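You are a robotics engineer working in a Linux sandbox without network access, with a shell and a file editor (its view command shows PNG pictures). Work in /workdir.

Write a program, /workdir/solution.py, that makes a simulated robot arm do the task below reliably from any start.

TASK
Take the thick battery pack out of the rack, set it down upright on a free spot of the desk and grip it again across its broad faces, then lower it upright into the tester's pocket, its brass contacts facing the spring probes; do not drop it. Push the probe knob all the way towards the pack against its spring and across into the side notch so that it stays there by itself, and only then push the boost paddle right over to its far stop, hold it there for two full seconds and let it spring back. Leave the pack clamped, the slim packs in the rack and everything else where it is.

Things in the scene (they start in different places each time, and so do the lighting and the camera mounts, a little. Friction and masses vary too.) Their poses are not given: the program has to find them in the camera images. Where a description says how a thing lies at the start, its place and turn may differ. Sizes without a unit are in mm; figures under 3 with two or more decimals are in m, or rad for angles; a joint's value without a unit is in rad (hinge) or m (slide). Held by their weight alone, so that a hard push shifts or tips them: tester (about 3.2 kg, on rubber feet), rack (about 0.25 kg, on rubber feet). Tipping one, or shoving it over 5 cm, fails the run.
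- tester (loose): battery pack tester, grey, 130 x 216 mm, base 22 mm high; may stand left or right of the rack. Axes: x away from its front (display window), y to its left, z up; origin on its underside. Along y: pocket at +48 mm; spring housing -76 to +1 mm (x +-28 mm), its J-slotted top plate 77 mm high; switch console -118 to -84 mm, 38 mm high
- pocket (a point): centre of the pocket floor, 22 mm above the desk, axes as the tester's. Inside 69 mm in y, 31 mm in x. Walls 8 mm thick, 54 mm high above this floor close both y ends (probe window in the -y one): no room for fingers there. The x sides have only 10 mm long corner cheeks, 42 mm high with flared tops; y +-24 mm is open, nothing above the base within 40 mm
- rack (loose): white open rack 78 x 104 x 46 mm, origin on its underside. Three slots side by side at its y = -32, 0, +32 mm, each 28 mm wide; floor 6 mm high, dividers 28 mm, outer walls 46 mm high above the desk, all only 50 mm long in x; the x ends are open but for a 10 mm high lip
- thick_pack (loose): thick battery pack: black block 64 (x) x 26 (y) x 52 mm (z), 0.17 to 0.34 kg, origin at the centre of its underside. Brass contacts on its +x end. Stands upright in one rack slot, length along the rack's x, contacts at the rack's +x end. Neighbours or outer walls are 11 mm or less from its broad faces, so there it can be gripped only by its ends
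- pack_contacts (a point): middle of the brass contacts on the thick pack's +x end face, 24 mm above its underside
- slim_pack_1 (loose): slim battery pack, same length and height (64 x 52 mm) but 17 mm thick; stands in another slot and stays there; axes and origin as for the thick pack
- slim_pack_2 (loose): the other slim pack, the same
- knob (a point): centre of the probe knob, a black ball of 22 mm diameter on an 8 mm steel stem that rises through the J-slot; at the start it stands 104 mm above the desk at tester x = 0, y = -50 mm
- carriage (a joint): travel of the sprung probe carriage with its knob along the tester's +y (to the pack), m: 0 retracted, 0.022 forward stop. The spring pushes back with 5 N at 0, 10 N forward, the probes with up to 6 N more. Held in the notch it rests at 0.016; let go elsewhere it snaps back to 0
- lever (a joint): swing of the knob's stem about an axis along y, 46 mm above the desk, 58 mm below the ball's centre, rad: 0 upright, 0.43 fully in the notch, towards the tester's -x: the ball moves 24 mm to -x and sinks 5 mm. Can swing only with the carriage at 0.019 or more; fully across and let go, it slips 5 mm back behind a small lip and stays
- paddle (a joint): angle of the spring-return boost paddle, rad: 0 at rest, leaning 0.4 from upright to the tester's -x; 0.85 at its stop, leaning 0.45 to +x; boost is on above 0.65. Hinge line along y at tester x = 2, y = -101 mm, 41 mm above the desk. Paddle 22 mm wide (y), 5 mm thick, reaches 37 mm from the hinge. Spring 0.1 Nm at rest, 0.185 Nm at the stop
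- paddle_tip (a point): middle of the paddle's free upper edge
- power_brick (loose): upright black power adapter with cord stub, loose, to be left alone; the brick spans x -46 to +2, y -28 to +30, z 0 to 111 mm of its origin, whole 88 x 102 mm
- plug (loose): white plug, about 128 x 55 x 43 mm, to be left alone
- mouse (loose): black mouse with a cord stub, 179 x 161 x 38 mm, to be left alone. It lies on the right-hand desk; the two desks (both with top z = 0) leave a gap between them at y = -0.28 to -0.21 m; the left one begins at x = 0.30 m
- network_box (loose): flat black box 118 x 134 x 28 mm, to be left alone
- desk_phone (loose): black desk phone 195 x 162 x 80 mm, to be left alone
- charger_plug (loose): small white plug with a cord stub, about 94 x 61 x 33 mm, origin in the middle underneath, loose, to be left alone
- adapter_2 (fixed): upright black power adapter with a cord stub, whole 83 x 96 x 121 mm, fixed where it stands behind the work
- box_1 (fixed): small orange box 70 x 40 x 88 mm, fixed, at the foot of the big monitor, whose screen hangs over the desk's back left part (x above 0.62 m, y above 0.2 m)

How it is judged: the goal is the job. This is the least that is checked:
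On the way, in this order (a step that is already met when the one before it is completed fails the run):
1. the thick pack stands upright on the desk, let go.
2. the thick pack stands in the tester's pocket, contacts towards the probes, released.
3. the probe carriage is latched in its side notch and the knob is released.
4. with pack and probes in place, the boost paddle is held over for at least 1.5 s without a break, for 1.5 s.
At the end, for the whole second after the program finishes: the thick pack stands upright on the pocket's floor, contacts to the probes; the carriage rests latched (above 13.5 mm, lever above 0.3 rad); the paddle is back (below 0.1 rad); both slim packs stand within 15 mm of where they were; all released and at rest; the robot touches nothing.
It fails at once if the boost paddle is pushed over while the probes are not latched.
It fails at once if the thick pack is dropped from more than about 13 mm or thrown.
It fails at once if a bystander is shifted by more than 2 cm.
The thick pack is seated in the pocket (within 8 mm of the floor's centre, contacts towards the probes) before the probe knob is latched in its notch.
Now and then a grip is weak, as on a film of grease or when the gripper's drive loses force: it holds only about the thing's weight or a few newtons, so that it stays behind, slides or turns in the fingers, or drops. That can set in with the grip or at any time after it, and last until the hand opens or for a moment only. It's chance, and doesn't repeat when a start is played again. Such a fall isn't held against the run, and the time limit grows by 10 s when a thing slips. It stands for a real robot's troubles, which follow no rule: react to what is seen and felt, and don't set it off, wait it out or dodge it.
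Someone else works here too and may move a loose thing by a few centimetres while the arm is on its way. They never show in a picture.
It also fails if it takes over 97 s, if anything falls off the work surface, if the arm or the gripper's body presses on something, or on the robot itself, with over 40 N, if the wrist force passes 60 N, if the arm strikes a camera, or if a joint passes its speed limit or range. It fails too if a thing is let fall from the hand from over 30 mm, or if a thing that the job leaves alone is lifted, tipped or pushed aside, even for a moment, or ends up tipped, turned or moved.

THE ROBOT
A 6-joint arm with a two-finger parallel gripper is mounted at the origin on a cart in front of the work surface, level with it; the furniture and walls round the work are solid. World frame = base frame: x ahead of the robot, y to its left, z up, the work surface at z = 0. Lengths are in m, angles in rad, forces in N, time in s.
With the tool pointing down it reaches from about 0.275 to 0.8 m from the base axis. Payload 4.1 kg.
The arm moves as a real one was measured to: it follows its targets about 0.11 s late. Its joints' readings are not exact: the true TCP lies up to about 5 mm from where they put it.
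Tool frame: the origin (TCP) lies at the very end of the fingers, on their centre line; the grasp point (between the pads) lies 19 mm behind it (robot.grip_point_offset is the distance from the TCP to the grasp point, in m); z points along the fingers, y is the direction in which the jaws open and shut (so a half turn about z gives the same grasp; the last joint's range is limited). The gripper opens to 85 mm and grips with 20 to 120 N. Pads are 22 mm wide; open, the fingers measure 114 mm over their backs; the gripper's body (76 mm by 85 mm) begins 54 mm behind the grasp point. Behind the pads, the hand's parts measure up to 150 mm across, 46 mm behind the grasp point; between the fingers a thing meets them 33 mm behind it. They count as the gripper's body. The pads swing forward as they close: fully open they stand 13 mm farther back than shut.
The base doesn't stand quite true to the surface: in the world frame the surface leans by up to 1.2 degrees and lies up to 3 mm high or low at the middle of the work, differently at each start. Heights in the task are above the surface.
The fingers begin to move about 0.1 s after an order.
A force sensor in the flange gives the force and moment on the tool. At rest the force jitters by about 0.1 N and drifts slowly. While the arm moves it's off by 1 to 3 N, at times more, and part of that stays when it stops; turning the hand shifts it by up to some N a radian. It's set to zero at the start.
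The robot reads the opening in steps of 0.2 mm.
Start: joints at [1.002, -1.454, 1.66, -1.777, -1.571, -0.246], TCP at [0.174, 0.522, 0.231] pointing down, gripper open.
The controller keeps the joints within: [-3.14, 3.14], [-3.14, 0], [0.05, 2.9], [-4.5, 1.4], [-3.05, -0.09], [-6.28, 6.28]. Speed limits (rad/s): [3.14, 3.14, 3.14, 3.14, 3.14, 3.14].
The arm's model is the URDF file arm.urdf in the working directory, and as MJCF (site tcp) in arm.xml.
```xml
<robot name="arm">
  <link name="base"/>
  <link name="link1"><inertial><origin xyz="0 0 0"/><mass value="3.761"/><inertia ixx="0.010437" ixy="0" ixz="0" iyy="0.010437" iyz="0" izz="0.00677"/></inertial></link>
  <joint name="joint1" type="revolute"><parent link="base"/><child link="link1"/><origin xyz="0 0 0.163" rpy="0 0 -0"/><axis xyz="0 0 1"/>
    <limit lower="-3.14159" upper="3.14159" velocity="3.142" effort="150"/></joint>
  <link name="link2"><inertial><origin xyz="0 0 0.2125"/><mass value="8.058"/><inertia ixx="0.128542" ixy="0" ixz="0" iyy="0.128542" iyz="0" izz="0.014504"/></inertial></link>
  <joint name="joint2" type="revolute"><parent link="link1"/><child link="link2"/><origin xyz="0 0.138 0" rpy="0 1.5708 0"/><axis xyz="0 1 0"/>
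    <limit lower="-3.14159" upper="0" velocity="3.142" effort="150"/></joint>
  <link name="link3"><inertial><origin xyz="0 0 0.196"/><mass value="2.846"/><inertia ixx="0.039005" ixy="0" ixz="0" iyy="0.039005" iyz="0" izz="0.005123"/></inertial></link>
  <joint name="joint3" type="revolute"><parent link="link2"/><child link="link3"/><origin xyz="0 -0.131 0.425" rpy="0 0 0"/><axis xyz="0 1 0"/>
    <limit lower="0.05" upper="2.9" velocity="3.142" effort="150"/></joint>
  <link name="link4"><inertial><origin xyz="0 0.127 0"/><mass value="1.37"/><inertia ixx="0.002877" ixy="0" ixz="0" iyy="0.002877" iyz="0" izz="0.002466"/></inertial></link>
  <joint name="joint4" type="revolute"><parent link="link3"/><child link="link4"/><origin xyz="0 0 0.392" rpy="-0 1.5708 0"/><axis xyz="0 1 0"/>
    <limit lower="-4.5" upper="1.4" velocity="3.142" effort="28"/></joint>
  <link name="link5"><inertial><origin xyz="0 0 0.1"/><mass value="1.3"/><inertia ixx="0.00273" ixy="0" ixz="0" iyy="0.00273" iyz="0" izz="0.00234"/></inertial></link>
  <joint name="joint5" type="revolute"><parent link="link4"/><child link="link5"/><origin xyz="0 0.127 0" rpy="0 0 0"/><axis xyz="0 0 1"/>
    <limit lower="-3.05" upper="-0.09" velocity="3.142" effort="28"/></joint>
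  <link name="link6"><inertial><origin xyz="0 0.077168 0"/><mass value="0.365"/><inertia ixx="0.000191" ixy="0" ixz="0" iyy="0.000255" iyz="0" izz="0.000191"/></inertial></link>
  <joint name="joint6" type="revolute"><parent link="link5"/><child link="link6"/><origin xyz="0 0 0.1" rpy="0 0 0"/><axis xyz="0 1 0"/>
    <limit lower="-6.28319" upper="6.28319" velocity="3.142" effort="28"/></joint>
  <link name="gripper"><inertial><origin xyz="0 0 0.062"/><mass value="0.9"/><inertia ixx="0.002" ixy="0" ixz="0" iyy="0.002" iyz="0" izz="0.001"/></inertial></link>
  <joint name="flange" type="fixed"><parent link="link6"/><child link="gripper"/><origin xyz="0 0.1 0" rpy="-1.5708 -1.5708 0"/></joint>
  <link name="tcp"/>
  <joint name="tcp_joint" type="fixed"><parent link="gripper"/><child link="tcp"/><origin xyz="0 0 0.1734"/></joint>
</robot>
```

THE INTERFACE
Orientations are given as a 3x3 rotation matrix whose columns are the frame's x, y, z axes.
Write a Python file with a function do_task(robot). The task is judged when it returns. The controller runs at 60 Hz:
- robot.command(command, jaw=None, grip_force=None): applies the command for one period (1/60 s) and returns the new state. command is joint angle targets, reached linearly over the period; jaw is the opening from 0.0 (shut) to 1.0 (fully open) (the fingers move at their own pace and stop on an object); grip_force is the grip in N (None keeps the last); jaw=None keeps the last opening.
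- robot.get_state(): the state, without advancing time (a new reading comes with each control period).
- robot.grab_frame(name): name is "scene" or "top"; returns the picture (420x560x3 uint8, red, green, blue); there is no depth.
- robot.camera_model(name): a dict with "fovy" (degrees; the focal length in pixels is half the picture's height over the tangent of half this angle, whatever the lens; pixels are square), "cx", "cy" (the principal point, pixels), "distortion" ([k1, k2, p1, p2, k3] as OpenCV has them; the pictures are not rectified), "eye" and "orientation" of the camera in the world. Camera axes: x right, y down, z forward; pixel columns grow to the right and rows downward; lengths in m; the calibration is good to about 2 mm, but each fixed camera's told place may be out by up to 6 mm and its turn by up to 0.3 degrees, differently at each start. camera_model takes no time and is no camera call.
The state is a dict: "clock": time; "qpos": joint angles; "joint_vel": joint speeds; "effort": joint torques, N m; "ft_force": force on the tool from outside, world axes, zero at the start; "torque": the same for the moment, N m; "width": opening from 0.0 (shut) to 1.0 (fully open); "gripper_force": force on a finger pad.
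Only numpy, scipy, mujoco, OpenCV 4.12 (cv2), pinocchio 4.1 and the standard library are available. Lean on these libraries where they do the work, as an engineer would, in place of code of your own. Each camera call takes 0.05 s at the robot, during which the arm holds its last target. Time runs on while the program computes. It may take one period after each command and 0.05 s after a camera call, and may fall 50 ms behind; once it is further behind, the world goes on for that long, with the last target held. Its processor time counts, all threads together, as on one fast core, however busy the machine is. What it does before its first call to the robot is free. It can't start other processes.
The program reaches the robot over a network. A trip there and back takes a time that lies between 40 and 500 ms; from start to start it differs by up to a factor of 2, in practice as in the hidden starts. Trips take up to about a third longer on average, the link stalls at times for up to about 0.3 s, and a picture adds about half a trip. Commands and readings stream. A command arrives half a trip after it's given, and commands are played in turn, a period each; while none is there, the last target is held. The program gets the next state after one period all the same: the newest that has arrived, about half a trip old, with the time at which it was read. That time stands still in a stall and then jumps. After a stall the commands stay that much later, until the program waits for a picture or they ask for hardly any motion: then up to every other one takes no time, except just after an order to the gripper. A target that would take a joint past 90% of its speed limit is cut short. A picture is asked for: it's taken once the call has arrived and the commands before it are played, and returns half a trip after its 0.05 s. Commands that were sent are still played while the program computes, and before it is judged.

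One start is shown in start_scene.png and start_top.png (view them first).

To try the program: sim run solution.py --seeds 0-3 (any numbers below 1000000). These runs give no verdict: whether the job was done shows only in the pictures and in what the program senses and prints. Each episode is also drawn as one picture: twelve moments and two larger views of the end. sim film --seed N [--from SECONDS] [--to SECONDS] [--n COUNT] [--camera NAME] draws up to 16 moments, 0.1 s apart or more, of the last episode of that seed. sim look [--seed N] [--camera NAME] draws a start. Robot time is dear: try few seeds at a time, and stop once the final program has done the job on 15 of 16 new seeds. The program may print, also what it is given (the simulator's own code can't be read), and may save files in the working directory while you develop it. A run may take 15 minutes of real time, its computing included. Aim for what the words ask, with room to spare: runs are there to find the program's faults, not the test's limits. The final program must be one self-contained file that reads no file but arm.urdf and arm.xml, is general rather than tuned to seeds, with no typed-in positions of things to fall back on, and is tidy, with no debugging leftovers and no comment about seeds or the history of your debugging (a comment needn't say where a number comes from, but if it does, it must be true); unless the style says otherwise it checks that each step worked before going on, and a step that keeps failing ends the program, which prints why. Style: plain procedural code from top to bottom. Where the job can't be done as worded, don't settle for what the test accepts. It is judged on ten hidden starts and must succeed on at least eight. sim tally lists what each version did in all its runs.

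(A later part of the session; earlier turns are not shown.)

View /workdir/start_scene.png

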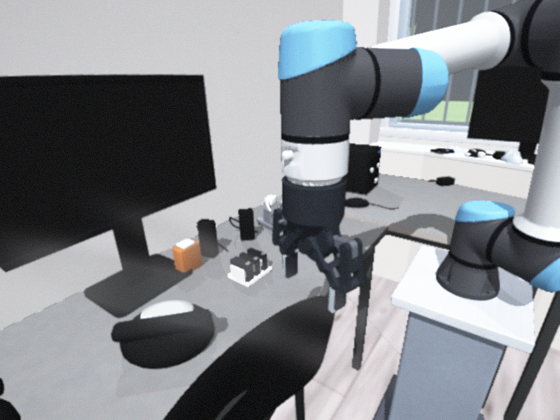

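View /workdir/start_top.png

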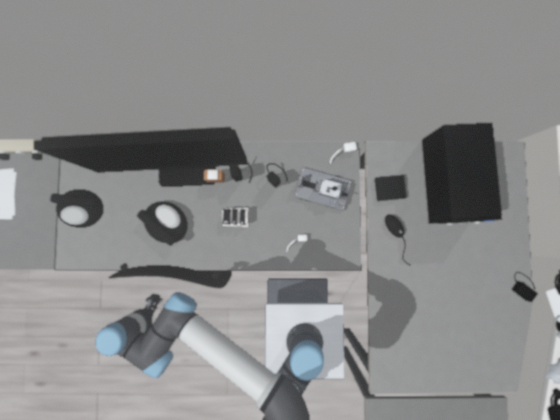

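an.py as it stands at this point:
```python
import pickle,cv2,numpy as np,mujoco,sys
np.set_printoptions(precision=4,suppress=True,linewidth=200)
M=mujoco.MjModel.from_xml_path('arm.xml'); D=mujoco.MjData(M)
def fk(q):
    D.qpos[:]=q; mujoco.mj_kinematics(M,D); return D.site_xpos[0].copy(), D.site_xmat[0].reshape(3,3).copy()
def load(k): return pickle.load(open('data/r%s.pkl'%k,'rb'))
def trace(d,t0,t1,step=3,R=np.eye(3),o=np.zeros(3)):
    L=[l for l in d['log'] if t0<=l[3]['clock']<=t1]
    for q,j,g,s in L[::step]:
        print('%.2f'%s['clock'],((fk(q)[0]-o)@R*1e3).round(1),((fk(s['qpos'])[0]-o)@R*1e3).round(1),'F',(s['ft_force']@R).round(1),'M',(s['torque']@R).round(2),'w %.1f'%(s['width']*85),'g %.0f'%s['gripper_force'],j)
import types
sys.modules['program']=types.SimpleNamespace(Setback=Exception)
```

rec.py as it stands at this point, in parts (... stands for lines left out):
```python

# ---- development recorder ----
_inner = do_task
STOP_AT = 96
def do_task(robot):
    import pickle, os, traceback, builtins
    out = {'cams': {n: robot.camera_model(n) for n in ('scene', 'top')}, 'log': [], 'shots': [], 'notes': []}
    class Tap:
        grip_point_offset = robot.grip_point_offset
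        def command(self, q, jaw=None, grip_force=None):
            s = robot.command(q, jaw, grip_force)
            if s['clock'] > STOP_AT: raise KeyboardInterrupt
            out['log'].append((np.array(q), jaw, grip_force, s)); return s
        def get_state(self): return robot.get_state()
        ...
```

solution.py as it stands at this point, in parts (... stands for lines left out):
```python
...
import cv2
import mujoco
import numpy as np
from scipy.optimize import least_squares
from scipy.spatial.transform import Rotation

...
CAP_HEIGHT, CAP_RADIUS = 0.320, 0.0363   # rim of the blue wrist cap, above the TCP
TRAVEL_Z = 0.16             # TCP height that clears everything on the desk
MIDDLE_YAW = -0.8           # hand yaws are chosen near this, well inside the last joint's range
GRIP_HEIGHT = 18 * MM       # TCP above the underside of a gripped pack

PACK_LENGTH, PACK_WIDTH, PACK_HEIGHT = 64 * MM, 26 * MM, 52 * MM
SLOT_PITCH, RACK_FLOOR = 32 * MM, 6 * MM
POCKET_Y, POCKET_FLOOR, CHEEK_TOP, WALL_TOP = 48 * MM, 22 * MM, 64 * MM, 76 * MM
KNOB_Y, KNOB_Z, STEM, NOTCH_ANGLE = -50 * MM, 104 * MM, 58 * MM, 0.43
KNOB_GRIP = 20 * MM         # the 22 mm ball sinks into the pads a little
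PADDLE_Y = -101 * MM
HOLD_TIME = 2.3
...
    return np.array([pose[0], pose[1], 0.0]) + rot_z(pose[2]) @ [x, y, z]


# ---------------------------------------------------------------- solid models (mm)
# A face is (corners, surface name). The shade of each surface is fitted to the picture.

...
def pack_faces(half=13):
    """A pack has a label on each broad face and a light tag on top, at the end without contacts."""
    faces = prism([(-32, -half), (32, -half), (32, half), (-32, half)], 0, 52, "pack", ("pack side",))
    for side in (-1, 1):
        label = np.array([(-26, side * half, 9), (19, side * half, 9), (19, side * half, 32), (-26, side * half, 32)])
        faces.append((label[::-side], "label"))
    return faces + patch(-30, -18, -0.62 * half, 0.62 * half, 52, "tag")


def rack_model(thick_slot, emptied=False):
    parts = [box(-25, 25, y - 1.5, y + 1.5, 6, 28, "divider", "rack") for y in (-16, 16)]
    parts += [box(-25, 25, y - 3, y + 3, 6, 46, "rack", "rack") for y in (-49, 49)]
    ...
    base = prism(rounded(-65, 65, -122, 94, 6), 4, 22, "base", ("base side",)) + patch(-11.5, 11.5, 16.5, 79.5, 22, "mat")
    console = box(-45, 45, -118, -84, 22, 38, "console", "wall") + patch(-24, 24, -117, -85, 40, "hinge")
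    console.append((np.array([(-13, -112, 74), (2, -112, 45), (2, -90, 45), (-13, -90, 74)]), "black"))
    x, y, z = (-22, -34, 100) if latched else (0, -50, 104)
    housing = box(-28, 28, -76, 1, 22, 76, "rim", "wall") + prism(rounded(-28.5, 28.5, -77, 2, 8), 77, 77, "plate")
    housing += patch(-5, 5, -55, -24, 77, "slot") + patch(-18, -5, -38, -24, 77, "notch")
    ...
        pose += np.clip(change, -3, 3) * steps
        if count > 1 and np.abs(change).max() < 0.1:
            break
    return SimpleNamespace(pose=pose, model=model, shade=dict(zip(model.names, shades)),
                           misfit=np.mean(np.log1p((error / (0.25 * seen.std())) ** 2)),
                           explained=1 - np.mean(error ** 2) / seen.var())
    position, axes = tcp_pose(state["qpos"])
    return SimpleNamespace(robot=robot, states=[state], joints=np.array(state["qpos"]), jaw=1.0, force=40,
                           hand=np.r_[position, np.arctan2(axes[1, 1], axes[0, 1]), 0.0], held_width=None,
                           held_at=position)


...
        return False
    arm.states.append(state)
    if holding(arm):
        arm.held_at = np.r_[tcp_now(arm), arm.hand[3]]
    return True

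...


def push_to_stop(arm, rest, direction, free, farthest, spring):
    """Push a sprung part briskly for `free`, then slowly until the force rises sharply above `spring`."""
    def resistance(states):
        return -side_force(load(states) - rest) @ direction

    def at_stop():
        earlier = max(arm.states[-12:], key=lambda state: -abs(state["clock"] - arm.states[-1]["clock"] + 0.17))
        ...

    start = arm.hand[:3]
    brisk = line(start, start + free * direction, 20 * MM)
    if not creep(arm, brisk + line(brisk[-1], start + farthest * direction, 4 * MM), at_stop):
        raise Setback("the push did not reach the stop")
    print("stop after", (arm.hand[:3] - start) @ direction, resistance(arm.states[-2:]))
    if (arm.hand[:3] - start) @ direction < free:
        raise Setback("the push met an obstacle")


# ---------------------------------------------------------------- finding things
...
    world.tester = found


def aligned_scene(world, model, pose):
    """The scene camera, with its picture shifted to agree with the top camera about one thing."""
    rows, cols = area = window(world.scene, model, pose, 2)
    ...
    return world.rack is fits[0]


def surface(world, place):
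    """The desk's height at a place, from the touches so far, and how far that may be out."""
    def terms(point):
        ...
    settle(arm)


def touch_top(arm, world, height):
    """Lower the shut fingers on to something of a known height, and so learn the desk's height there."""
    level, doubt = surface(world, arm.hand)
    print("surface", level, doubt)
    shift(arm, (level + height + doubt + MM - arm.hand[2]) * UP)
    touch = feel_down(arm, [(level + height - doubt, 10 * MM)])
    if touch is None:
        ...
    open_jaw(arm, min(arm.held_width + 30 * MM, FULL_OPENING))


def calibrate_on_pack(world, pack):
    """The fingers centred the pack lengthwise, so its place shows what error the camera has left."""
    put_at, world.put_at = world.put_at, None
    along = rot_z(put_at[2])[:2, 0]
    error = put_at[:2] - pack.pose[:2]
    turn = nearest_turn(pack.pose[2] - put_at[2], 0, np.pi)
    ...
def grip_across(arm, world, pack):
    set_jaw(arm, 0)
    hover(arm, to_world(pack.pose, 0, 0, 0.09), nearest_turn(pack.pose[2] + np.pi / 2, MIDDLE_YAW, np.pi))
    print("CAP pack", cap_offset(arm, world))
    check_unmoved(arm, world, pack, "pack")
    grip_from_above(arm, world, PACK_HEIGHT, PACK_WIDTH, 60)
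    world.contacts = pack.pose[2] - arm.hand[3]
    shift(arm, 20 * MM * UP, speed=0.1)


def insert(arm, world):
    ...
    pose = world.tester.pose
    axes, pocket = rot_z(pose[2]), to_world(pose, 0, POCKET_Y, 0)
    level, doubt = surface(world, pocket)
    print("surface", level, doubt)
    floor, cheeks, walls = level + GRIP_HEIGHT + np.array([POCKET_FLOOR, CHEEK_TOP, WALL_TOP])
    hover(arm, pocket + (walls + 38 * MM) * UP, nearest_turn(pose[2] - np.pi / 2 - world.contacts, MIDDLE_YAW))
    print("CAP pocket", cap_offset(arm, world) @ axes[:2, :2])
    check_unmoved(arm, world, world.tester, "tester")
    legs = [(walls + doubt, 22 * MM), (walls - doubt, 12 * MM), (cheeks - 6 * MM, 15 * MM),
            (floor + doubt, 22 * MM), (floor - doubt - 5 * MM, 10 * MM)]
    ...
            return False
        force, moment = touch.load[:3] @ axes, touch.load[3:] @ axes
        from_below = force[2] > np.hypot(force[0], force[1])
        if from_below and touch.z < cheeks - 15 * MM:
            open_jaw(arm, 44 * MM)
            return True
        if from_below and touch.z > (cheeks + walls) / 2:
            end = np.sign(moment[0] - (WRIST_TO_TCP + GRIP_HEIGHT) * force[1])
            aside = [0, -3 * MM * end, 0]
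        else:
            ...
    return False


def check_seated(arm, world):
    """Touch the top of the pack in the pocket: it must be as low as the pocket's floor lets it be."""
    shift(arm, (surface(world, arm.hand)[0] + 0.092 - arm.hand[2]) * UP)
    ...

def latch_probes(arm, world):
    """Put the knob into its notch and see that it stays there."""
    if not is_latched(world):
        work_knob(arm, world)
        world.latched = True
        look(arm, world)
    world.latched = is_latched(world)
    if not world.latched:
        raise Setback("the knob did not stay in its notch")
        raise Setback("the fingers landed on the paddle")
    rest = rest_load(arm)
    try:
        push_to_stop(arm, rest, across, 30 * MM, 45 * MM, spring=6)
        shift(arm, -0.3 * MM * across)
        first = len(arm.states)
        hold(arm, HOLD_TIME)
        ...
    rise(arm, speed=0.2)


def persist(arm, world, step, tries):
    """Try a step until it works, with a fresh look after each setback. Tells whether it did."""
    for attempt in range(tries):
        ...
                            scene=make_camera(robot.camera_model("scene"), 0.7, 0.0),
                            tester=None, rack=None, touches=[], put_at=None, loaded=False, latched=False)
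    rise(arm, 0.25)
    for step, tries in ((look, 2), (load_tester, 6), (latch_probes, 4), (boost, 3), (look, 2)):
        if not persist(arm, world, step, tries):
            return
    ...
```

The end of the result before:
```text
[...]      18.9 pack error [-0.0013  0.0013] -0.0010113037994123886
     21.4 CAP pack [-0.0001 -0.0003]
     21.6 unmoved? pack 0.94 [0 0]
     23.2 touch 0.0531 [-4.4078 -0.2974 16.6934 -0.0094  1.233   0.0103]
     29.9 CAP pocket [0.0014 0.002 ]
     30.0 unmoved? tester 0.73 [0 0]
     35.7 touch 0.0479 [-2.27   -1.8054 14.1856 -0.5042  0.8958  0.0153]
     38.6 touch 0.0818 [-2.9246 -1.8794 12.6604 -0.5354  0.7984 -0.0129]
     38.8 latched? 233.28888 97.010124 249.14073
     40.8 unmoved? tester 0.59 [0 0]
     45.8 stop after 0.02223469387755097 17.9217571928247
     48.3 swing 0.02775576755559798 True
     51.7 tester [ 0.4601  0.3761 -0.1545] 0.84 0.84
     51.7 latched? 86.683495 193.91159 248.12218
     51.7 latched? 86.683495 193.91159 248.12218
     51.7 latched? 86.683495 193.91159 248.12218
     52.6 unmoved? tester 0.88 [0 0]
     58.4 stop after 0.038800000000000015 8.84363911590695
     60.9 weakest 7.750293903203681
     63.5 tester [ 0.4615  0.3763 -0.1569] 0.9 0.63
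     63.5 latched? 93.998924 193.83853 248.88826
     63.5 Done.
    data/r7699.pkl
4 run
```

```bash
cd /workdir; cat > t8.py <<'E'
import solution as S
from an import *
from types import SimpleNamespace as NS
T=[]
for k,pose in((71352,[0.4715,-0.004,-0.2767]),(69957,[.445,.326,.074]),(22042,[0.5213,0.038,-0.2978]),(7699,[0.4601,0.3761,-0.1545]),(67647,[.526,.357,.315])):
    d=load(k); w=NS(top=S.make_camera(d['cams']['top'],1.,.56),tester=None,loaded=True,latched=True)
    w.top_image=S.grey([x for x in d['shots'] if x[0]=='top'][-1][1]); w.plan=S.plan_view(w.top,w.top_image,.055); S.find_tester(w)
    X,Y=np.meshgrid(np.arange(50,-50,-.5),np.arange(100,-130,-.5),indexing='ij')
    P=np.c_[X.ravel(),Y.ravel(),np.full(X.size,99)]*1e-3@S.rot_z(w.tester.pose[2]).T+[*w.tester.pose[:2],0]
    a=cv2.remap(w.top_image,S.project(w.top,P).astype(np.float32).reshape(*X.shape,2),None,cv2.INTER_CUBIC)
    b=cv2.GaussianBlur(a,(0,0),8); b[(Y>-15)|(Y<-65)|(X<-35)]=255; i=b.argmin(); print(X.flat[i],Y.flat[i]); T.append(a)
cv2.imwrite('t.png',np.vstack([np.hstack(T[:2]),np.hstack(T[2:4])]).clip(0,255).astype(np.uint8))
E
python t8.py
```

View /workdir/t.png

```text
tester [ 0.4707 -0.0034 -0.2494] 0.89 0.64
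-27.0 -34.0
tester [0.4458 0.3233 0.0615] 0.71 1.04
-22.0 -35.0
tester [ 0.5159  0.0417 -0.2952] 0.94 0.48
-25.0 -35.0
tester [ 0.46    0.3792 -0.1568] 0.9 0.63
-23.5 -35.0
tester [0.5259 0.3571 0.3182] 0.94 0.47
-26.5 -34.5
```

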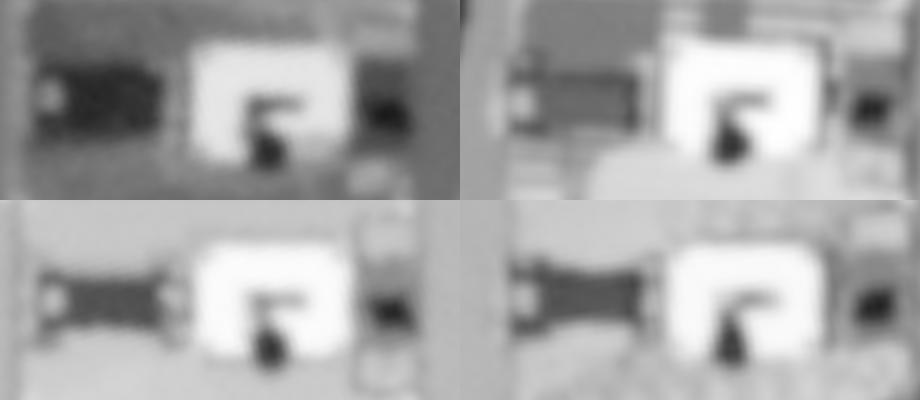

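```bash
cd /workdir; cp solution.py v1.py; python - <<'E'
s=open('solution.py').read()
def rep(a,b):
    global s
    assert s.count(a)==1,(s.count(a),a)
    s=s.replace(a,b)
def between(a,b,new):
    global s
    i=s.index(a); j=s.index(b,i) if b else len(s)
    s=s[:i]+new+s[j:]
rep("from scipy.optimize","from scipy.ndimage import distance_transform_edt\nfrom scipy.optimize")
rep('''    for side in (-1, 1):
        label''','''    faces.append((np.array([(-32, -half, 0), (-32, half, 0), (32, half, 0), (32, -half, 0)]), "pack"))
    for side in (-1, 1):
        label''')
rep('''def rack_model(''','''def resting_pack_model(posture):
    """The thick pack at rest on the desk, turned by `posture` from upright."""
    centre = [0, 0, np.abs(posture[2]) @ PACK_SIZE / MM / 2]
    faces = [(c, "pack" if name == "pack side" and np.ptp(c[:, 2]) < 1 else name)
             for c, name in placed(pack_faces(), posture, centre - posture @ [0, 0, 26])]
    model = make_model([], [faces])
    model.posture = posture
    return model


def rack_model(''')
rep("PACK_LENGTH, PACK_WIDTH, PACK_HEIGHT = 64 * MM, 26 * MM, 52 * MM","PACK_SIZE = np.array([64, 26, 52]) * MM\nPACK_LENGTH, PACK_WIDTH, PACK_HEIGHT = PACK_SIZE\nPOSTURES = Rotation.from_euler(\"xy\", [(0, 0), (90, 0), (-90, 0), (180, 0), (0, 90), (0, -90)], degrees=True).as_matrix()")
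rep("x, y, z = (-22, -34, 100)","x, y, z = (-24, -34, 99)")
between('def aligned_scene','def surface','''def second_opinion(world, fits):
    """Of several fits to the top picture, the one that both cameras together like best."""
    reach, matches, misfits = 8, [], []
    for found in fits:
        rows, cols = area = window(world.scene, found.model, found.pose, 2)
        sketch = render(world.scene, found.model, found.pose, area, typical_shades(found.model))
        around = world.scene_image[rows.start - reach:rows.stop + reach, cols.start - reach:cols.stop + reach]
        _, match, _, at = cv2.minMaxLoc(cv2.matchTemplate(around, sketch, cv2.TM_CCOEFF_NORMED))
        shifted = SimpleNamespace(**vars(world.scene))
        shifted.K = shifted.K + np.c_[np.zeros((3, 2)), [at[0] - reach, at[1] - reach, 0]]
        matches.append(match)
        misfits.append(fit(shifted, world.scene_image, found.model, found.pose, 5, found.margin).misfit)
    in_sight = max(matches) > 0.6
    print("opinions", np.round([f.misfit for f in fits], 2), np.round(misfits, 2), np.round(matches, 2))
    return fits[np.argmin(np.log([found.misfit for found in fits]) + in_sight * np.log(misfits))]


def find_rack(world):
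    """Find the rack, which way round it stands, and the slot with the thick pack."""
    pose = search(world.plan, rack_model(None), np.radians(np.arange(-90, 90, 7.5)))
    ways = [[fit(world.top, world.top_image, rack_model(slot), pose + [0, 0, turn], 5, 0) for slot in (-1, 0, 1)]
            for turn in (0, np.pi)]
    fits = min(ways, key=lambda way: min(found.misfit for found in way))
    best = second_opinion(world, fits)
    rack = fit(world.top, world.top_image, best.model, best.pose)
    if rack.explained < 0.55:
        raise Setback("the rack is not to be seen")
    world.rack, world.slot = rack, [found is best for found in fits].index(True) - 1
    world.black, world.desk = rack.shade["pack"], rack.shade["desk"]
    world.dark_things = cv2.dilate(np.uint8(lightness(world, world.plan) < 0.25), np.ones((3, 3))) > 0
    print("rack", rack.pose, world.slot, round(rack.explained, 2))


def lightness(world, plan):
    """0 where it is as dark as the packs, 1 where it is as light as the desk."""
    return np.float32((plan - world.black) / (world.desk - world.black))


def still_in_rack(world):
    """Follow the rack, should it have been moved, and tell whether the thick pack is in its slot."""
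    models = [rack_model(world.slot, emptied) for emptied in (False, True)]
    yaws = world.rack.pose[2] + np.radians(np.arange(-30, 31, 7.5))
    fits = [fit(world.top, world.top_image, model, search(world.plan, model, yaws, world.rack.pose)) for model in models]
    world.rack = max(fits, key=lambda found: found.explained)
    print("in rack?", world.rack.pose, [round(f.explained, 2) for f in fits])
    return world.rack is fits[0]


def find_free_spot(world, leaning_over=None):
    """A clear place on the left-hand desk, seen by both cameras, with a short way to and from it.

    For turning a fallen pack over, the hand needs more room to the left and right.
    """
    def clearance(blocked, stretch=1.0):
        return distance_transform_edt(~blocked, sampling=(CELL / stretch, CELL))

    def edges(plan):
        return cv2.morphologyEx(cv2.GaussianBlur(plan, (0, 0), 0.7), cv2.MORPH_GRADIENT, np.ones((3, 3)))

    x, y = map_cells()
    usable = (x > 0.39) & (np.hypot(x, y) < 0.68) & (y > -0.14) & (y < 0.45) & ((x < 0.52) | (y < 0.1))
    plan, side = plan_view(world.top, world.top_image, 0), plan_view(world.scene, world.scene_image, 0.02)
    desk, side_desk = np.median(plan[usable]), np.median(side[usable])
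    cords = np.maximum(*(cv2.morphologyEx(plan, kind, np.ones((7, 7))) for kind in (cv2.MORPH_BLACKHAT, cv2.MORPH_TOPHAT)))
    things = (lightness(world, plan) < 0.25) | (plan > 1.15 * desk) | (cords > 0.12 * desk)
    if leaning_over is not None:
        things &= clearance(footprint(leaning_over)) > 15 * MM
    room = clearance(things | footprint(world.tester) | footprint(world.rack), 1.0 if leaning_over is None else 1.5)
    hidden = (edges(side) > 0.15 * side_desk) | (side < 0.5 * side_desk)
    ways = sum(np.hypot(x - thing.pose[0], y - thing.pose[1]) for thing in (leaning_over or world.rack, world.tester))
    merit = (np.minimum(room, 0.105) + 0.3 * np.minimum(clearance(edges(plan) > 0.07 * desk), 0.05)
             + 0.3 * np.minimum(clearance(hidden), 0.04) - 0.04 * ways)
    merit[~usable | (room < 0.06)] = -np.inf
    best = merit.argmax()
    print("spot", x.flat[best].round(3), y.flat[best].round(3), room.flat[best].round(3))
    if merit.flat[best] == -np.inf:
        raise Setback("there is no free spot on the desk")
    return np.array([x.flat[best], y.flat[best]])


def fit_pack(world, posture, near, radius, yaws):
    """The best fit of a pack on the desk. Shadows would mislead the search, so the lighter shades are cut off."""
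    model, fits = resting_pack_model(posture), []
    ignored = world.dark_things | footprint(world.tester) | footprint(world.rack)
    for cut in (0.33, 0.7):
        plan = np.where(ignored, np.float32(cut), np.clip(lightness(world, world.plan), -0.2, cut))
        ceiling = TYPICAL_SHADE["pack"] + cut * (TYPICAL_SHADE["desk"] - TYPICAL_SHADE["pack"])
        fits.append(fit(world.top, world.top_image, model, search(plan, model, yaws, near, radius, ceiling), margin=3))
    return min(fits, key=lambda found: found.misfit)


def find_pack(world, near):
    """The pack on the desk, or None. It is looked for standing as it was put down, else in any posture."""
    def plausible(found):
        tagged = lightness(world, found.shade["tag"]) > lightness(world, found.shade["pack"]) + 0.3
        return found.explained > 0.8 and lightness(world, found.shade["pack"]) < 0.5 and (
            tagged or found.model.posture[2, 2] < 0.5)

    if world.put_at is not None:
        found = fit_pack(world, POSTURES[0], world.put_at, 0.06, world.put_at[2] + np.radians(np.arange(-40, 41, 8)))
        print("pack", found.pose, round(found.explained, 2), round(found.misfit, 2), {k: round(v) for k, v in found.shade.items()})
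        if plausible(found) and found.explained > 0.88:
            return found
        world.put_at = None
    fits = [fit_pack(world, posture, near, 0.13, np.radians(np.arange(start, start + 180, 12)))
            for posture in POSTURES for start in (-180, 0)]
    for i, found in enumerate(fits):
        print("fallen?", i // 2, found.pose, round(found.explained, 2), round(found.misfit, 2), plausible(found))
    fits = [found for found in fits if plausible(found)]
    return second_opinion(world, fits) if fits else None


def seen_in_pocket(world):
    fits = [fit(world.top, world.top_image, tester_model(loaded), world.tester.pose, 4, 0) for loaded in (False, True)]
    return second_opinion(world, fits) is fits[1]


def find_knob(world):
    """The lever's angle and the carriage's travel: the place along the J-slot where the black ball shows."""
    def shade(place):
        pixel = project(world.top, to_world(world.tester.pose, *ball_position(*place)))[0]
        return cv2.getRectSubPix(world.top_image, (4, 4), tuple(pixel)).mean()

    places = (KNOB_AT_REST, (0.18, 19 * MM), KNOB_LATCHED)
    print("knob", [round(shade(p)) for p in places])
    return min(places, key=shade)


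''')
rep("pose=pose, model=model, shade","pose=pose, model=model, margin=margin, shade")
rep("KNOB_GRIP = ","KNOB_AT_REST, KNOB_LATCHED = (0.0, 0.0), (NOTCH_ANGLE, 16 * MM)    # lever, carriage\nKNOB_GRIP = ")
rep('''# ---------------------------------------------------------------- solid models''','''def ball_position(lever, carriage):
    """The centre of the knob in the tester's axes."""
    return np.array([-STEM * np.sin(lever), KNOB_Y + carriage, KNOB_Z - STEM * (1 - np.cos(lever))])


# ---------------------------------------------------------------- solid models''')
between('def touch_top','def calibrate_on_pack','''def touch_top(arm, world, height, sure=True):
    """Lower the shut fingers on to something of a known height, and so learn the desk's height there.

    Unless sure of what is there, the fingers feel their way right from where they are.
    """
    level, doubt = surface(world, arm.hand)
    if sure:
        shift(arm, (level + height + doubt + MM - arm.hand[2]) * UP)
    touch = feel_down(arm, [(level + height + doubt, 20 * MM), (level + height - doubt, 10 * MM)])
    if touch is None or touch.z > level + height + doubt + MM:
        raise Setback("the top of the pack is not where it should be")
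    world.touches.append(np.r_[arm.hand[:2], touch.z - height])
    shift(arm, 3 * MM * UP)
    return touch.z


def grip_from_above(arm, top, height, width, force):
    """With the shut fingers just over the pack's `top`: open them, go down round it and grip."""
    gap = min(width + 36 * MM, FULL_OPENING)
    open_jaw(arm, gap)
    drawn_back = 13 * MM * (gap / FULL_OPENING) ** 3
    shift(arm, (top + 2 * MM - drawn_back - arm.hand[2]) * UP)
    if feel_down(arm, [(top - drawn_back - 3 * MM, 16 * MM)]):
        raise Setback("the open fingers landed on something")
    arm.hang = max(height - GRIP_DEPTH, 3 * MM)
    move(arm, np.r_[arm.hand[:2], top - height + arm.hang])
    settle(arm)
    grip(arm, width, force)


def take_from_rack(arm, world):
    def above_pack():
        return to_world(world.rack.pose, 0, world.slot * SLOT_PITCH, 0.085)

    set_jaw(arm, 0)
    hover(arm, above_pack(), nearest_turn(world.rack.pose[2], 0, np.pi))
    offset = cap_offset(arm, world)
    print("cap", offset)
    correct_camera(world, offset)
    check_unmoved(arm, world, world.rack, "rack")
    move(arm, above_pack() - 10 * MM * UP)
    grip_from_above(arm, touch_top(arm, world, RACK_FLOOR + PACK_HEIGHT), PACK_HEIGHT, PACK_LENGTH, 40)
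    world.contacts = world.rack.pose[2] - arm.hand[3]
    shift(arm, 45 * MM * UP, speed=0.12)


def lower_to_desk(arm, world):
    """Lower the held pack until it rests on the desk, and let go."""
    level, doubt = surface(world, arm.hand)
    z = level + arm.hang
    touch = feel_down(arm, [(z + doubt, 24 * MM), (z - doubt - 2 * MM, 11 * MM)])
    open_jaw(arm, min(arm.held_width + 30 * MM, FULL_OPENING))
    if touch is None:
        raise Setback("the pack did not meet the desk")


def put_down(arm, world, spot, yaw):
    """Carry the pack to a spot and set it down, allowing for its having slid down in the fingers."""
    level, doubt = surface(world, spot)
    hover(arm, np.r_[spot, level + doubt + arm.hang + 27 * MM], nearest_turn(yaw, MIDDLE_YAW))
    lower_to_desk(arm, world)


def stand_on_desk(arm, world, spot):
    """Stand the held pack on the desk, turned much as it will be in the pocket."""
    # Edges that run along the top camera's pixel rows can't be located finely: keep them slanted.
    slant = nearest_turn(world.tester.pose[2], 0, np.pi / 2)
    facing = world.tester.pose[2] - slant + np.copysign(max(abs(slant), 0.2), slant) - np.pi / 2
    world.centred = arm.held_width > PACK_HEIGHT
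    put_down(arm, world, spot, facing - world.contacts)
    world.put_at = np.r_[spot, facing]


def turn_over(arm, world, pack):
    """Give a fallen pack a quarter turn towards upright: move it to a roomy spot, then roll the hand over it."""
    axes = rot_z(pack.pose[2]) @ pack.model.posture
    hinge = np.cross(axes[:, 2], UP) if abs(axes[2, 2]) < 0.5 else axes[:, 0]
    width, length, height = (np.abs(direction @ axes) @ PACK_SIZE for direction in (hinge, np.cross(UP, hinge), UP))
    spot = find_free_spot(world, leaning_over=pack)
    hinge_yaw = np.arctan2(hinge[1], hinge[0])
    yaw = nearest_turn(hinge_yaw, MIDDLE_YAW, np.pi)
    set_jaw(arm, 0)
    hover(arm, to_world(pack.pose, 0, 0, surface(world, pack.pose)[0] + height + 35 * MM), yaw)
    grip_from_above(arm, touch_top(arm, world, height, sure=False), height, width, 40)
    # With the jaws pointing away from the base, the hand leans to the sides, where the wrist has room.
    put_down(arm, world, spot, np.arctan2(spot[1], spot[0]))
    lean = np.pi / 4 * np.sign(np.cos(hinge_yaw - yaw))
    level = arm.hand[2] - arm.hang
    beyond_centre = 31 * MM - np.sqrt(0.5) * (length + height) / 2
    move(arm, np.r_[spot, level + height / 2] + beyond_centre * hand_axes(arm.hand[3], -lean)[:, 2], tilt=-lean)
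    settle(arm)
    grip(arm, width, 40)
    arm.hang = length / 2 - np.sqrt(0.5) * beyond_centre
    shift(arm, 25 * MM * UP)
    move(arm, np.r_[spot, level + arm.hang + 22 * MM], tilt=lean)
    check_held(arm)
    lower_to_desk(arm, world)
    shift(arm, -50 * MM * hand_axes(*arm.hand[3:])[:, 2] + 20 * MM * UP)
    move(arm, np.r_[spot, TRAVEL_Z])


''')
rep('''    put_at, world.put_at = world.put_at, None
''','''    put_at = world.put_at
''')
rep('''    print("CAP pack", cap_offset(arm, world))
''','')
rep('''    print("CAP pocket", cap_offset(arm, world) @ axes[:2, :2])
''','')
rep("    grip_from_above(arm, world, PACK_HEIGHT, PACK_WIDTH, 60)\n","    grip_from_above(arm, touch_top(arm, world, PACK_HEIGHT), PACK_HEIGHT, PACK_WIDTH, 60)\n    world.put_at = None\n")
rep("    shift(arm, 20 * MM * UP, speed=0.1)\n","")
rep("GRIP_HEIGHT = 18 * MM       # TCP above the underside of a gripped pack","GRIP_DEPTH = 34 * MM        # TCP below the top of a gripped pack")
rep("level + GRIP_HEIGHT + np.array","level + arm.hang + np.array")
rep("(WRIST_TO_TCP + GRIP_HEIGHT)","(WRIST_TO_TCP + arm.hang)")
rep('''    print("surface", level, doubt)
    floor''','''    floor''')
rep('''        if from_below and touch.z < cheeks - 15 * MM:
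            open_jaw(arm, 44 * MM)
            return True
''','''        if from_below and touch.z < floor + 10 * MM:
            open_jaw(arm, 44 * MM)
            return True
        if from_below and touch.z < cheeks - 10 * MM:
            return False    # it has slid or turned in the fingers
''')
between('def check_seated','def boost','''def check_seated(arm, world, sure):
    """Touch the top of the pack in the pocket: it must be as low as the pocket's floor lets it be."""
    pocket = to_world(world.tester.pose, 0, POCKET_Y, 0)
    above = pocket + (surface(world, pocket)[0] + (0.09 if sure else 0.125)) * UP
    if sure:
        shift(arm, (above[2] - arm.hand[2]) * UP)
    else:
        hover(arm, above, nearest_turn(world.tester.pose[2], MIDDLE_YAW, np.pi))
    open_jaw(arm, 0)
    touch_top(arm, world, POCKET_FLOOR + PACK_HEIGHT, sure)
    world.loaded = True


def load_tester(arm, world):
    """Bring the pack into the pocket, from wherever it has got to."""
    if world.rack is None:
        find_rack(world)
    if not holding(arm) and still_in_rack(world):
        world.spot = find_free_spot(world)
        take_from_rack(arm, world)
    if holding(arm) and arm.held_width > PACK_HEIGHT:
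        stand_on_desk(arm, world, world.spot)
        look(arm, world)
        still_in_rack(world)
    if not holding(arm):
        pack = find_pack(world, arm.held_at)
        if pack is None and seen_in_pocket(world):
            return check_seated(arm, world, sure=False)
        if pack is None:
            raise Setback("the pack is not to be seen on the desk, in the rack or in the pocket")
        if pack.model.posture[2, 2] < 0.5:
            turn_over(arm, world, pack)
            raise Setback("the pack had fallen over")
        if world.put_at is not None and world.centred:
            calibrate_on_pack(world, pack)
        grip_across(arm, world, pack)
    if not insert(arm, world):
        stand_on_desk(arm, world, find_free_spot(world))
        raise Setback("the pack did not go into the pocket")
    check_seated(arm, world, sure=True)


def work_knob(arm, world, lever, carriage):
    """Grip the ball, push it to its stop, swing it across and ease it back. Tells whether it was felt to catch."""
    pose = world.tester.pose
    axes = rot_z(pose[2])
    across, forward, _ = axes.T
    # The hand stands a little ahead of the ball, so that closing pushes it along, not against its back stop.
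    place = to_world(pose, *ball_position(lever, carriage + 3 * MM)) + (surface(world, pose)[0] - 12 * MM) * UP
    set_jaw(arm, 48 * MM)
    hover(arm, place + 28 * MM * UP, nearest_turn(pose[2] + np.pi / 2, MIDDLE_YAW, np.pi))
    check_unmoved(arm, world, world.tester, "tester")
    if feel_down(arm, [(place[2] + 10 * MM, 20 * MM), (place[2], 40 * MM)]):
        raise Setback("the fingers landed on the knob")
    rest = rest_load(arm)
    grip(arm, KNOB_GRIP, 30)
    shift(arm, -0.7 * MM * UP)      # leaning on the tester keeps it from sliding under the push

    at_stop = push_to_stop(arm, rest, forward, max(16 * MM - carriage, 0), 29 * MM - carriage, spring=14)
    if at_stop:
        shift(arm, -1.2 * MM * forward)
        pushing, start, front = rest_load(arm), arm.hand[:3], tcp_now(arm)
        angles = np.r_[np.arange(lever, NOTCH_ANGLE, 0.4 / RATE), np.arange(NOTCH_ANGLE, NOTCH_ANGLE + 0.13, 0.09 / RATE)]
        arc = [start + axes @ (ball_position(angle, 0) - ball_position(lever, 0)) for angle in angles]
        creep(arm, arc, lambda: side_force(load(arm.states[-2:]) - pushing) @ across > 4)
        print("swing", (start - arm.hand[:3]) @ across)
        shift(arm, 0.7 * MM * across)

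    def unloaded():
        return -side_force(load(arm.states[-2:]) - rest) @ forward < 6

    creep(arm, line(arm.hand[:3], arm.hand[:3] - 28 * MM * forward, 10 * MM), unloaded)
    print("eased", at_stop and (front - tcp_now(arm)) @ forward)
    caught = at_stop and 4.3 * MM < (front - tcp_now(arm)) @ forward < 10 * MM
    open_jaw(arm, 48 * MM)
    return caught


def latch_probes(arm, world):
    """Put the knob into its notch, unless it has been felt to catch there and is seen to have stayed."""
    if not (world.latched and find_knob(world) == KNOB_LATCHED):
        world.latched = False
        world.latched = work_knob(arm, world, *find_knob(world))
        look(arm, world)
        if not (world.latched and find_knob(world) == KNOB_LATCHED):
            raise Setback("the knob did not stay in its notch")


''')
rep('''"""Push a sprung part briskly for `free`, then slowly until the force rises sharply above `spring`."""''','''"""Push a sprung part briskly for `free`, then slowly until the force rises sharply above `spring`.

    Tells whether that happened where the stop can be.
    """''')
rep('''    if not creep(arm, brisk + line(brisk[-1], start + farthest * direction, 4 * MM), at_stop):
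        raise Setback("the push did not reach the stop")
    print("stop after", (arm.hand[:3] - start) @ direction, resistance(arm.states[-2:]))
    if (arm.hand[:3] - start) @ direction < free:
        raise Setback("the push met an obstacle")
''','''    stopped = creep(arm, brisk + line(brisk[-1], start + farthest * direction, 4 * MM), at_stop)
    print("stop after", (arm.hand[:3] - start) @ direction, resistance(arm.states[-2:]))
    return stopped and (arm.hand[:3] - start) @ direction > free
''')
between('''    try:
        push_to_stop(arm, rest, across''','def persist','''    at_stop = push_to_stop(arm, rest, across, 30 * MM, 45 * MM, spring=6)
    first = len(arm.states)
    if at_stop:
        hold(arm, HOLD_TIME)
    forces = [-side_force(load([state]) - rest) @ across for state in arm.states[first:]]
    print("hold", min(forces), max(forces))
    move(arm, place, speed=0.08)
    if not at_stop or min(forces) < 5:
        raise Setback("the paddle was not held at its stop")


def back_off(arm):
    """After a setback: let go of anything but a well-held pack and rise clear."""
    hold(arm, 0.2)
    if not holding(arm):
        arm.held_width = None
        if opening(arm) > 10 * MM:
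            open_jaw(arm, min(opening(arm) + 20 * MM, FULL_OPENING))
    rise(arm, speed=0.25)


''')
rep("    is_latched(world)\n    print(\"Done.\")","    find_knob(world)\n    print(\"Done.\")")
rep("held_at=position)","held_at=position, hang=0.0)")
rep("arm.held_at = np.r_[tcp_now(arm), arm.hand[3]]","arm.held_at = tcp_now(arm)")
rep("(load_tester, 6)","(load_tester, 7)")
open('solution.py','w').write(s)
r=open('rec.py').read()
r=r.replace('''            s = robot.command(q, jaw, grip_force)
''','''            st = robot.get_state(); t = st['clock']
            g = st['gripper_force'] > 15 and st['width'] > 0.1
            if g and not F['g']: F['n'] += 1; F['t'] = t
            F['g'] = g
            if DROP and F['at'] is None and F['n'] == DROP[0] and g and t > F['t'] + DROP[1]: F['at'] = t; F['w'] = st['width']; note('FORCED DROP')
            if F['at'] is not None and t < F['at'] + DROP[2]: jaw = min(1, F['w'] + DROP[3] / 85)
            s = robot.command(q, jaw, grip_force)
''').replace("    class Tap:","    F = {'g': False, 'n': 0, 't': 0, 'at': None}\n    class Tap:").replace("STOP_AT = 96","STOP_AT = 96\nDROP = None")
open('rec.py','w').write(r)
E
cat > dev.sh <<'E'
cat solution.py rec.py > dev.py; echo "$3" >> dev.py; sim run dev.py --seeds $1 | sed "s/np.float64//g" > last.txt; cat last.txt >> all.txt
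grep -v -e 'drawn' -e printed last.txt | cut -c1-${2:-170}
E
sh dev.sh 4,5 170 "DROP=(2,1.3,0.3,12)"
```

```text
seed 4: stopped at 28.18 s: the arm or the gripper's body pressed on something with over 40 N (gripper body/arm wrist3 on monitor_1_c0) (28.18 s, 0.7 s of it while the pr
  peaks (forces smoothed over 0.04 s; joint_speed as a share of its limit): {'wrist_N': 54.87, 'joint_speed': 0.68}
      1.7 tester [ 0.5158  0.0418 -0.2936] 0.9 0.68
      1.8 opinions [1.12 0.86 0.56] [0.63 0.57 0.51] [0.72 0.74 0.75]
      1.8 rack [0.3958 0.3753 0.0286] 1 0.93
      1.9 in rack? [0.3958 0.3752 0.0291] [(0.93), (0.78)]
      1.9 spot 0.514 0.251 0.106
      3.5 cap [ 0.0061 -0.0032]
      3.7 unmoved? rack 0.78 [0 0]
      5.5 touch 0.0644 [-5.5388 -3.2154 16.7165 -0.9448  1.5738 -0.002 ]
     14.0 touch 0.0239 [-5.2306 -1.307  19.3202 -0.9536  1.729  -0.1075]
     16.3 tester [ 0.522   0.0386 -0.2932] 0.9 0.68
     16.3 in rack? [0.4028 0.3715 0.0225] [(0.6), (0.93)]
     16.3 pack [ 0.5163  0.2516 -1.8619] 0.99 0.14 {'desk': 190, 'label': 202, 'pack': 83, 'pack side': 78, 'tag': 192}
     16.3 pack error [ 0.0013 -0.002 ] 0.002494932921415005
     18.4 unmoved? pack 0.92 [0 0]
     20.2 touch 0.0572 [-5.2733 -2.1695 16.7584 -0.7761  1.4574 -0.0017]
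     24.2 FORCED DROP
     24.6 Setback in load_tester: it slipped out of the fingers.
     26.6 tester [ 0.523   0.038  -0.3073] 0.8 0.6
     26.7 in rack? [0.4026 0.371  0.0209] [(0.6), (0.93)]
     27.1 fallen? 0 [0.6671 0.2627 0.1168] 0.87 0.64 True
     27.1 fallen? 0 [0.6689 0.261  0.2816] 0.84 0.71 True
     27.1 fallen? 1 [ 0.6699  0.2029 -3.3792] 0.32 1.08 False
     27.1 fallen? 1 [0.6675 0.203  2.928 ] 0.32 1.03 False
     27.1 fallen? 2 [ 0.6672  0.2031 -0.1912] 0.32 1.04 False
     27.1 fallen? 2 [ 0.6682  0.2028 -0.1873] 0.33 1.04 False
     27.1 fallen? 3 [ 0.676   0.2142 -3.2454] 0.56 1.06 False
     27.1 fallen? 3 [ 0.6758  0.2141 -0.0552] 0.55 1.07 False
     27.1 fallen? 4 [ 0.6792  0.2649 -2.4381] 0.73 0.94 False
     27.1 fallen? 4 [ 0.6742  0.2131 -0.2117] 0.55 1.14 False
     27.1 fallen? 5 [ 0.6745  0.2128 -3.3606] 0.55 1.13 False
     27.1 fallen? 5 [ 0.673   0.2129 -0.162 ] 0.52 1.14 False
     27.1 opinions [0.64 0.71] [0.35 0.45] [0.5  0.45]
seed 5: ran (37.23 s, 3.74 s of it while the program computed)
  peaks (forces smoothed over 0.04 s; joint_speed as a share of its limit): {'wrist_N': 17.65, 'joint_speed': 0.68}
      1.8 tester [ 0.4587  0.3793 -0.1487] 0.88 0.58
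      1.9 opinions [0.53 0.72 1.03] [0.74 0.76 0.88] [0.83 0.8  0.77]
      1.9 rack [ 0.6315 -0.0902 -0.0375] -1 0.93
      2.0 in rack? [ 0.6312 -0.089  -0.0428] [(0.93), (0.85)]
      2.0 spot 0.571 0.074 0.113
      4.4 cap [ 0.0015 -0.0041]
      4.6 unmoved? rack 0.69 [0 0]
      7.2 touch 0.0565 [-3.6076  0.495  12.3212  0.3531  0.9833  0.0158]
     16.0 touch 0.0199 [-3.1336 -0.3497 16.9286  0.3576  1.0256  0.0884]
     18.5 tester [ 0.4602  0.3753 -0.148 ] 0.92 0.52
     18.5 in rack? [ 0.6329 -0.0938 -0.0244] [(0.67), (0.97)]
     18.5 pack [ 0.5698  0.0727 -1.7724] 0.94 0.34 {'desk': 185, 'label': 169, 'pack': 99, 'pack side': 85, 'tag': 191}
     18.5 pack error [-0.0015  0.0009] -0.0016381754598786546
     21.1 unmoved? pack 0.94 [0 0]
     22.7 touch 0.0531 [-4.3257 -0.1346 15.902  -0.0031  1.1786 -0.0005]
     26.8 FORCED DROP
     28.2 Setback in load_tester: it slipped out of the fingers.
     29.8 tester [ 0.4605  0.3761 -0.1495] 0.89 0.56
     29.9 in rack? [ 0.6329 -0.0929 -0.0255] [(0.68), (0.96)]
     30.2 fallen? 0 [ 0.5503  0.24   -2.9384] 0.61 1.02 False
     30.2 fallen? 0 [0.556  0.2389 3.0435] 0.63 1.01 False
     30.2 fallen? 1 [ 0.5604  0.2268 -3.0212] 0.13 0.95 False
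     30.2 fallen? 1 [0.5584 0.2283 2.9431] 0.14 1.04 False
     30.2 fallen? 2 [ 0.5592  0.2607 -3.384 ] 0.4 1.42 False
     30.2 fallen? 2 [0.5447 0.2216 0.4481] 0.15 0.96 False
     30.2 fallen? 3 [ 0.5466  0.2577 -1.5202] 0.7 0.75 False
     30.2 fallen? 3 [0.5467 0.2579 1.6451] 0.7 0.78 False
     30.2 fallen? 4 [ 0.5472  0.2606 -1.4792] 0.7 0.7 False
     30.2 fallen? 4 [0.5471 0.2606 1.6461] 0.71 0.69 False
     30.2 fallen? 5 [ 0.547   0.2606 -1.4956] 0.71 0.69 False
     30.2 fallen? 5 [0.5471 0.2603 1.663 ] 0.7 0.71 False
     30.4 opinions [0.45 0.5 ] [0.83 0.83] [0.31 0.22]
     30.4 Setback in load_tester: the pack is not to be seen on the desk, in the rack or in the pocket.
     30.9 tester [ 0.4605  0.3761 -0.1495] 0.89 0.56
     30.9 in rack? [ 0.633  -0.0929 -0.024 ] [(0.66), (0.97)]
     31.3 fallen? 0 [ 0.5524  0.2402 -3.0386] 0.63 1.0 False
     31.3 fallen? 0 [0.5562 0.2388 3.0444] 0.63 1.01 False
     31.3 fallen? 1 [ 0.5589  0.2246 -3.0394] 0.11 0.94 False
     31.3 fallen? 1 [0.5588 0.2278 2.908 ] 0.14 1.04 False
     31.3 fallen? 2 [ 0.5595  0.2613 -3.3184] 0.4 1.44 False
     31.3 fallen? 2 [0.5424 0.2208 0.4767] 0.13 0.96 False
     31.3 fallen? 3 [ 0.5467  0.2577 -1.5206] 0.71 0.74 False
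     31.3 fallen? 3 [0.5467 0.2579 1.6429] 0.7 0.78 False
     31.3 fallen? 4 [ 0.5473  0.2605 -1.4747] 0.7 0.7 False
     31.3 fallen? 4 [0.5472 0.2606 1.648 ] 0.71 0.7 False
     31.3 fallen? 5 [ 0.547   0.2606 -1.4933] 0.7 0.7 False
     31.3 fallen? 5 [0.5472 0.2602 1.666 ] 0.71 0.71 False
     31.4 opinions [0.45 0.5 ] [0.82 0.82] [0.31 0.22]
     31.4 Setback in load_tester: the pack is not to be seen on the desk, in the rack or in the pocket.
     32.0 tester [ 0.4605  0.3761 -0.1491] 0.89 0.56
     32.0 in rack? [ 0.633  -0.0928 -0.0248] [(0.67), (0.97)]
     32.5 fallen? 0 [ 0.5502  0.24   -2.9412] 0.61 1.02 False
     32.5 fallen? 0 [0.5562 0.239  3.0473] 0.63 1.01 False
     32.5 fallen? 1 [ 0.5461  0.2604 -2.267 ] 0.47 1.19 False
     32.5 fallen? 1 [0.5588 0.2283 2.9267] 0.15 1.05 False
     32.5 fallen? 2 [ 0.559   0.2608 -3.3447] 0.4 1.44 False
     32.5 fallen? 2 [0.5527 0.2622 1.7616] 0.46 1.28 False
     32.5 fallen? 3 [ 0.5467  0.2578 -1.5208] 0.7 0.75 False
     32.5 fallen? 3 [0.5466 0.2579 1.642 ] 0.7 0.78 False
     32.5 fallen? 4 [ 0.5473  0.2606 -1.4761] 0.7 0.71 False
     32.5 fallen? 4 [0.5472 0.2607 1.6439] 0.71 0.68 False
     32.5 fallen? 5 [ 0.547   0.2607 -1.4968] 0.71 0.68 False
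     32.5 fallen? 5 [0.5471 0.2602 1.6626] 0.7 0.7 False
     32.7 opinions [0.45 0.5 ] [0.82 0.82] [0.31 0.22]
     32.7 Setback in load_tester: the pack is not to be seen on the desk, in the rack or in the pocket.
     33.2 tester [ 0.4605  0.3761 -0.1493] 0.89 0.56
     33.3 in rack? [ 0.633  -0.0929 -0.0246] [(0.66), (0.97)]
     33.6 fallen? 0 [ 0.5505  0.2401 -2.9507] 0.61 1.03 False
     33.6 fallen? 0 [0.5562 0.2389 3.0422] 0.63 1.01 False
     33.6 fallen? 1 [ 0.5465  0.2603 -2.2691] 0.46 1.19 False
     33.6 fallen? 1 [0.5578 0.2284 2.9034] 0.14 1.05 False
     33.6 fallen? 2 [ 0.5591  0.2608 -3.3979] 0.4 1.42 False
     33.6 fallen? 2 [0.5428 0.2201 0.4501] 0.14 0.96 False
     33.6 fallen? 3 [ 0.5467  0.2577 -1.5206] 0.71 0.74 False
     33.6 fallen? 3 [0.5467 0.2579 1.6451] 0.7 0.78 False
     33.6 fallen? 4 [ 0.5473  0.2606 -1.478 ] 0.7 0.72 False
     33.6 fallen? 4 [0.5472 0.2606 1.6486] 0.72 0.68 False
     33.6 fallen? 5 [ 0.5471  0.2606 -1.4952] 0.71 0.69 False
     33.6 fallen? 5 [0.5471 0.2603 1.6609] 0.7 0.71 False
     33.8 opinions [0.45 0.5 ] [0.82 0.83] [0.31 0.22]
     33.8 Setback in load_tester: the pack is not to be seen on the desk, in the rack or in the pocket.
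     34.4 tester [ 0.4605  0.3761 -0.15  ] 0.89 0.56
     34.4 in rack? [ 0.6329 -0.0929 -0.0254] [(0.67), (0.97)]
     34.7 fallen? 0 [ 0.5471  0.2574 -1.5208] 0.72 0.75 False
     34.7 fallen? 0 [0.5562 0.2389 3.0439] 0.62 1.01 False
     34.7 fallen? 1 [ 0.5464  0.2601 -2.2433] 0.46 1.19 False
     34.7 fallen? 1 [0.5588 0.2282 2.9187] 0.15 1.04 False
     34.7 fallen? 2 [ 0.5593  0.2609 -3.3883] 0.4 1.42 False
     34.7 fallen? 2 [0.553  0.262  1.7687] 0.45 1.29 False
     34.7 fallen? 3 [ 0.5466  0.2576 -1.5218] 0.71 0.74 False
     34.7 fallen? 3 [0.5467 0.2579 1.6453] 0.7 0.78 False
     34.7 fallen? 4 [ 0.5472  0.2606 -1.4776] 0.7 0.7 False
     34.7 fallen? 4 [0.5472 0.2606 1.6466] 0.71 0.68 False
     34.7 fallen? 5 [ 0.547   0.2606 -1.4955] 0.71 0.68 False
     34.7 fallen? 5 [0.5471 0.2602 1.6641] 0.7 0.7 False
     34.9 opinions [0.45 0.5 ] [0.82 0.83] [0.31 0.22]
     34.9 Setback in load_tester: the pack is not to be seen on the desk, in the rack or in the pocket.
     35.4 tester [ 0.4605  0.3761 -0.1494] 0.89 0.56
     35.4 in rack? [ 0.633  -0.0929 -0.0247] [(0.66), (0.97)]
     35.7 fallen? 0 [ 0.5471  0.2575 -1.5177] 0.72 0.75 False
     35.7 fallen? 0 [0.5562 0.2388 3.041 ] 0.62 1.01 False
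     35.7 fallen? 1 [ 0.546   0.2605 -2.2262] 0.47 1.18 False
     35.7 fallen? 1 [0.5581 0.2276 2.9004] 0.14 1.04 False
     35.7 fallen? 2 [ 0.5591  0.2616 -3.3544] 0.4 1.43 False
     35.7 fallen? 2 [0.5534 0.2618 1.7515] 0.45 1.29 False
     35.7 fallen? 3 [ 0.5466  0.2577 -1.5187] 0.71 0.74 False
     35.7 fallen? 3 [0.5466 0.2579 1.6477] 0.7 0.78 False
     35.7 fallen? 4 [ 0.5472  0.2606 -1.4767] 0.7 0.7 False
     35.7 fallen? 4 [0.5471 0.2607 1.6479] 0.71 0.69 False
     35.7 fallen? 5 [ 0.5469  0.2607 -1.4945] 0.7 0.68 False
     35.7 fallen? 5 [0.5471 0.2603 1.6618] 0.7 0.7 False
     35.9 opinions [0.45 0.5 ] [0.83 0.83] [0.31 0.22]
     35.9 Setback in load_tester: the pack is not to be seen on the desk, in the rack or in the pocket.
     35.9 Giving up: load_tester failed 7 times.
    data/r7699.pkl
2 run
```

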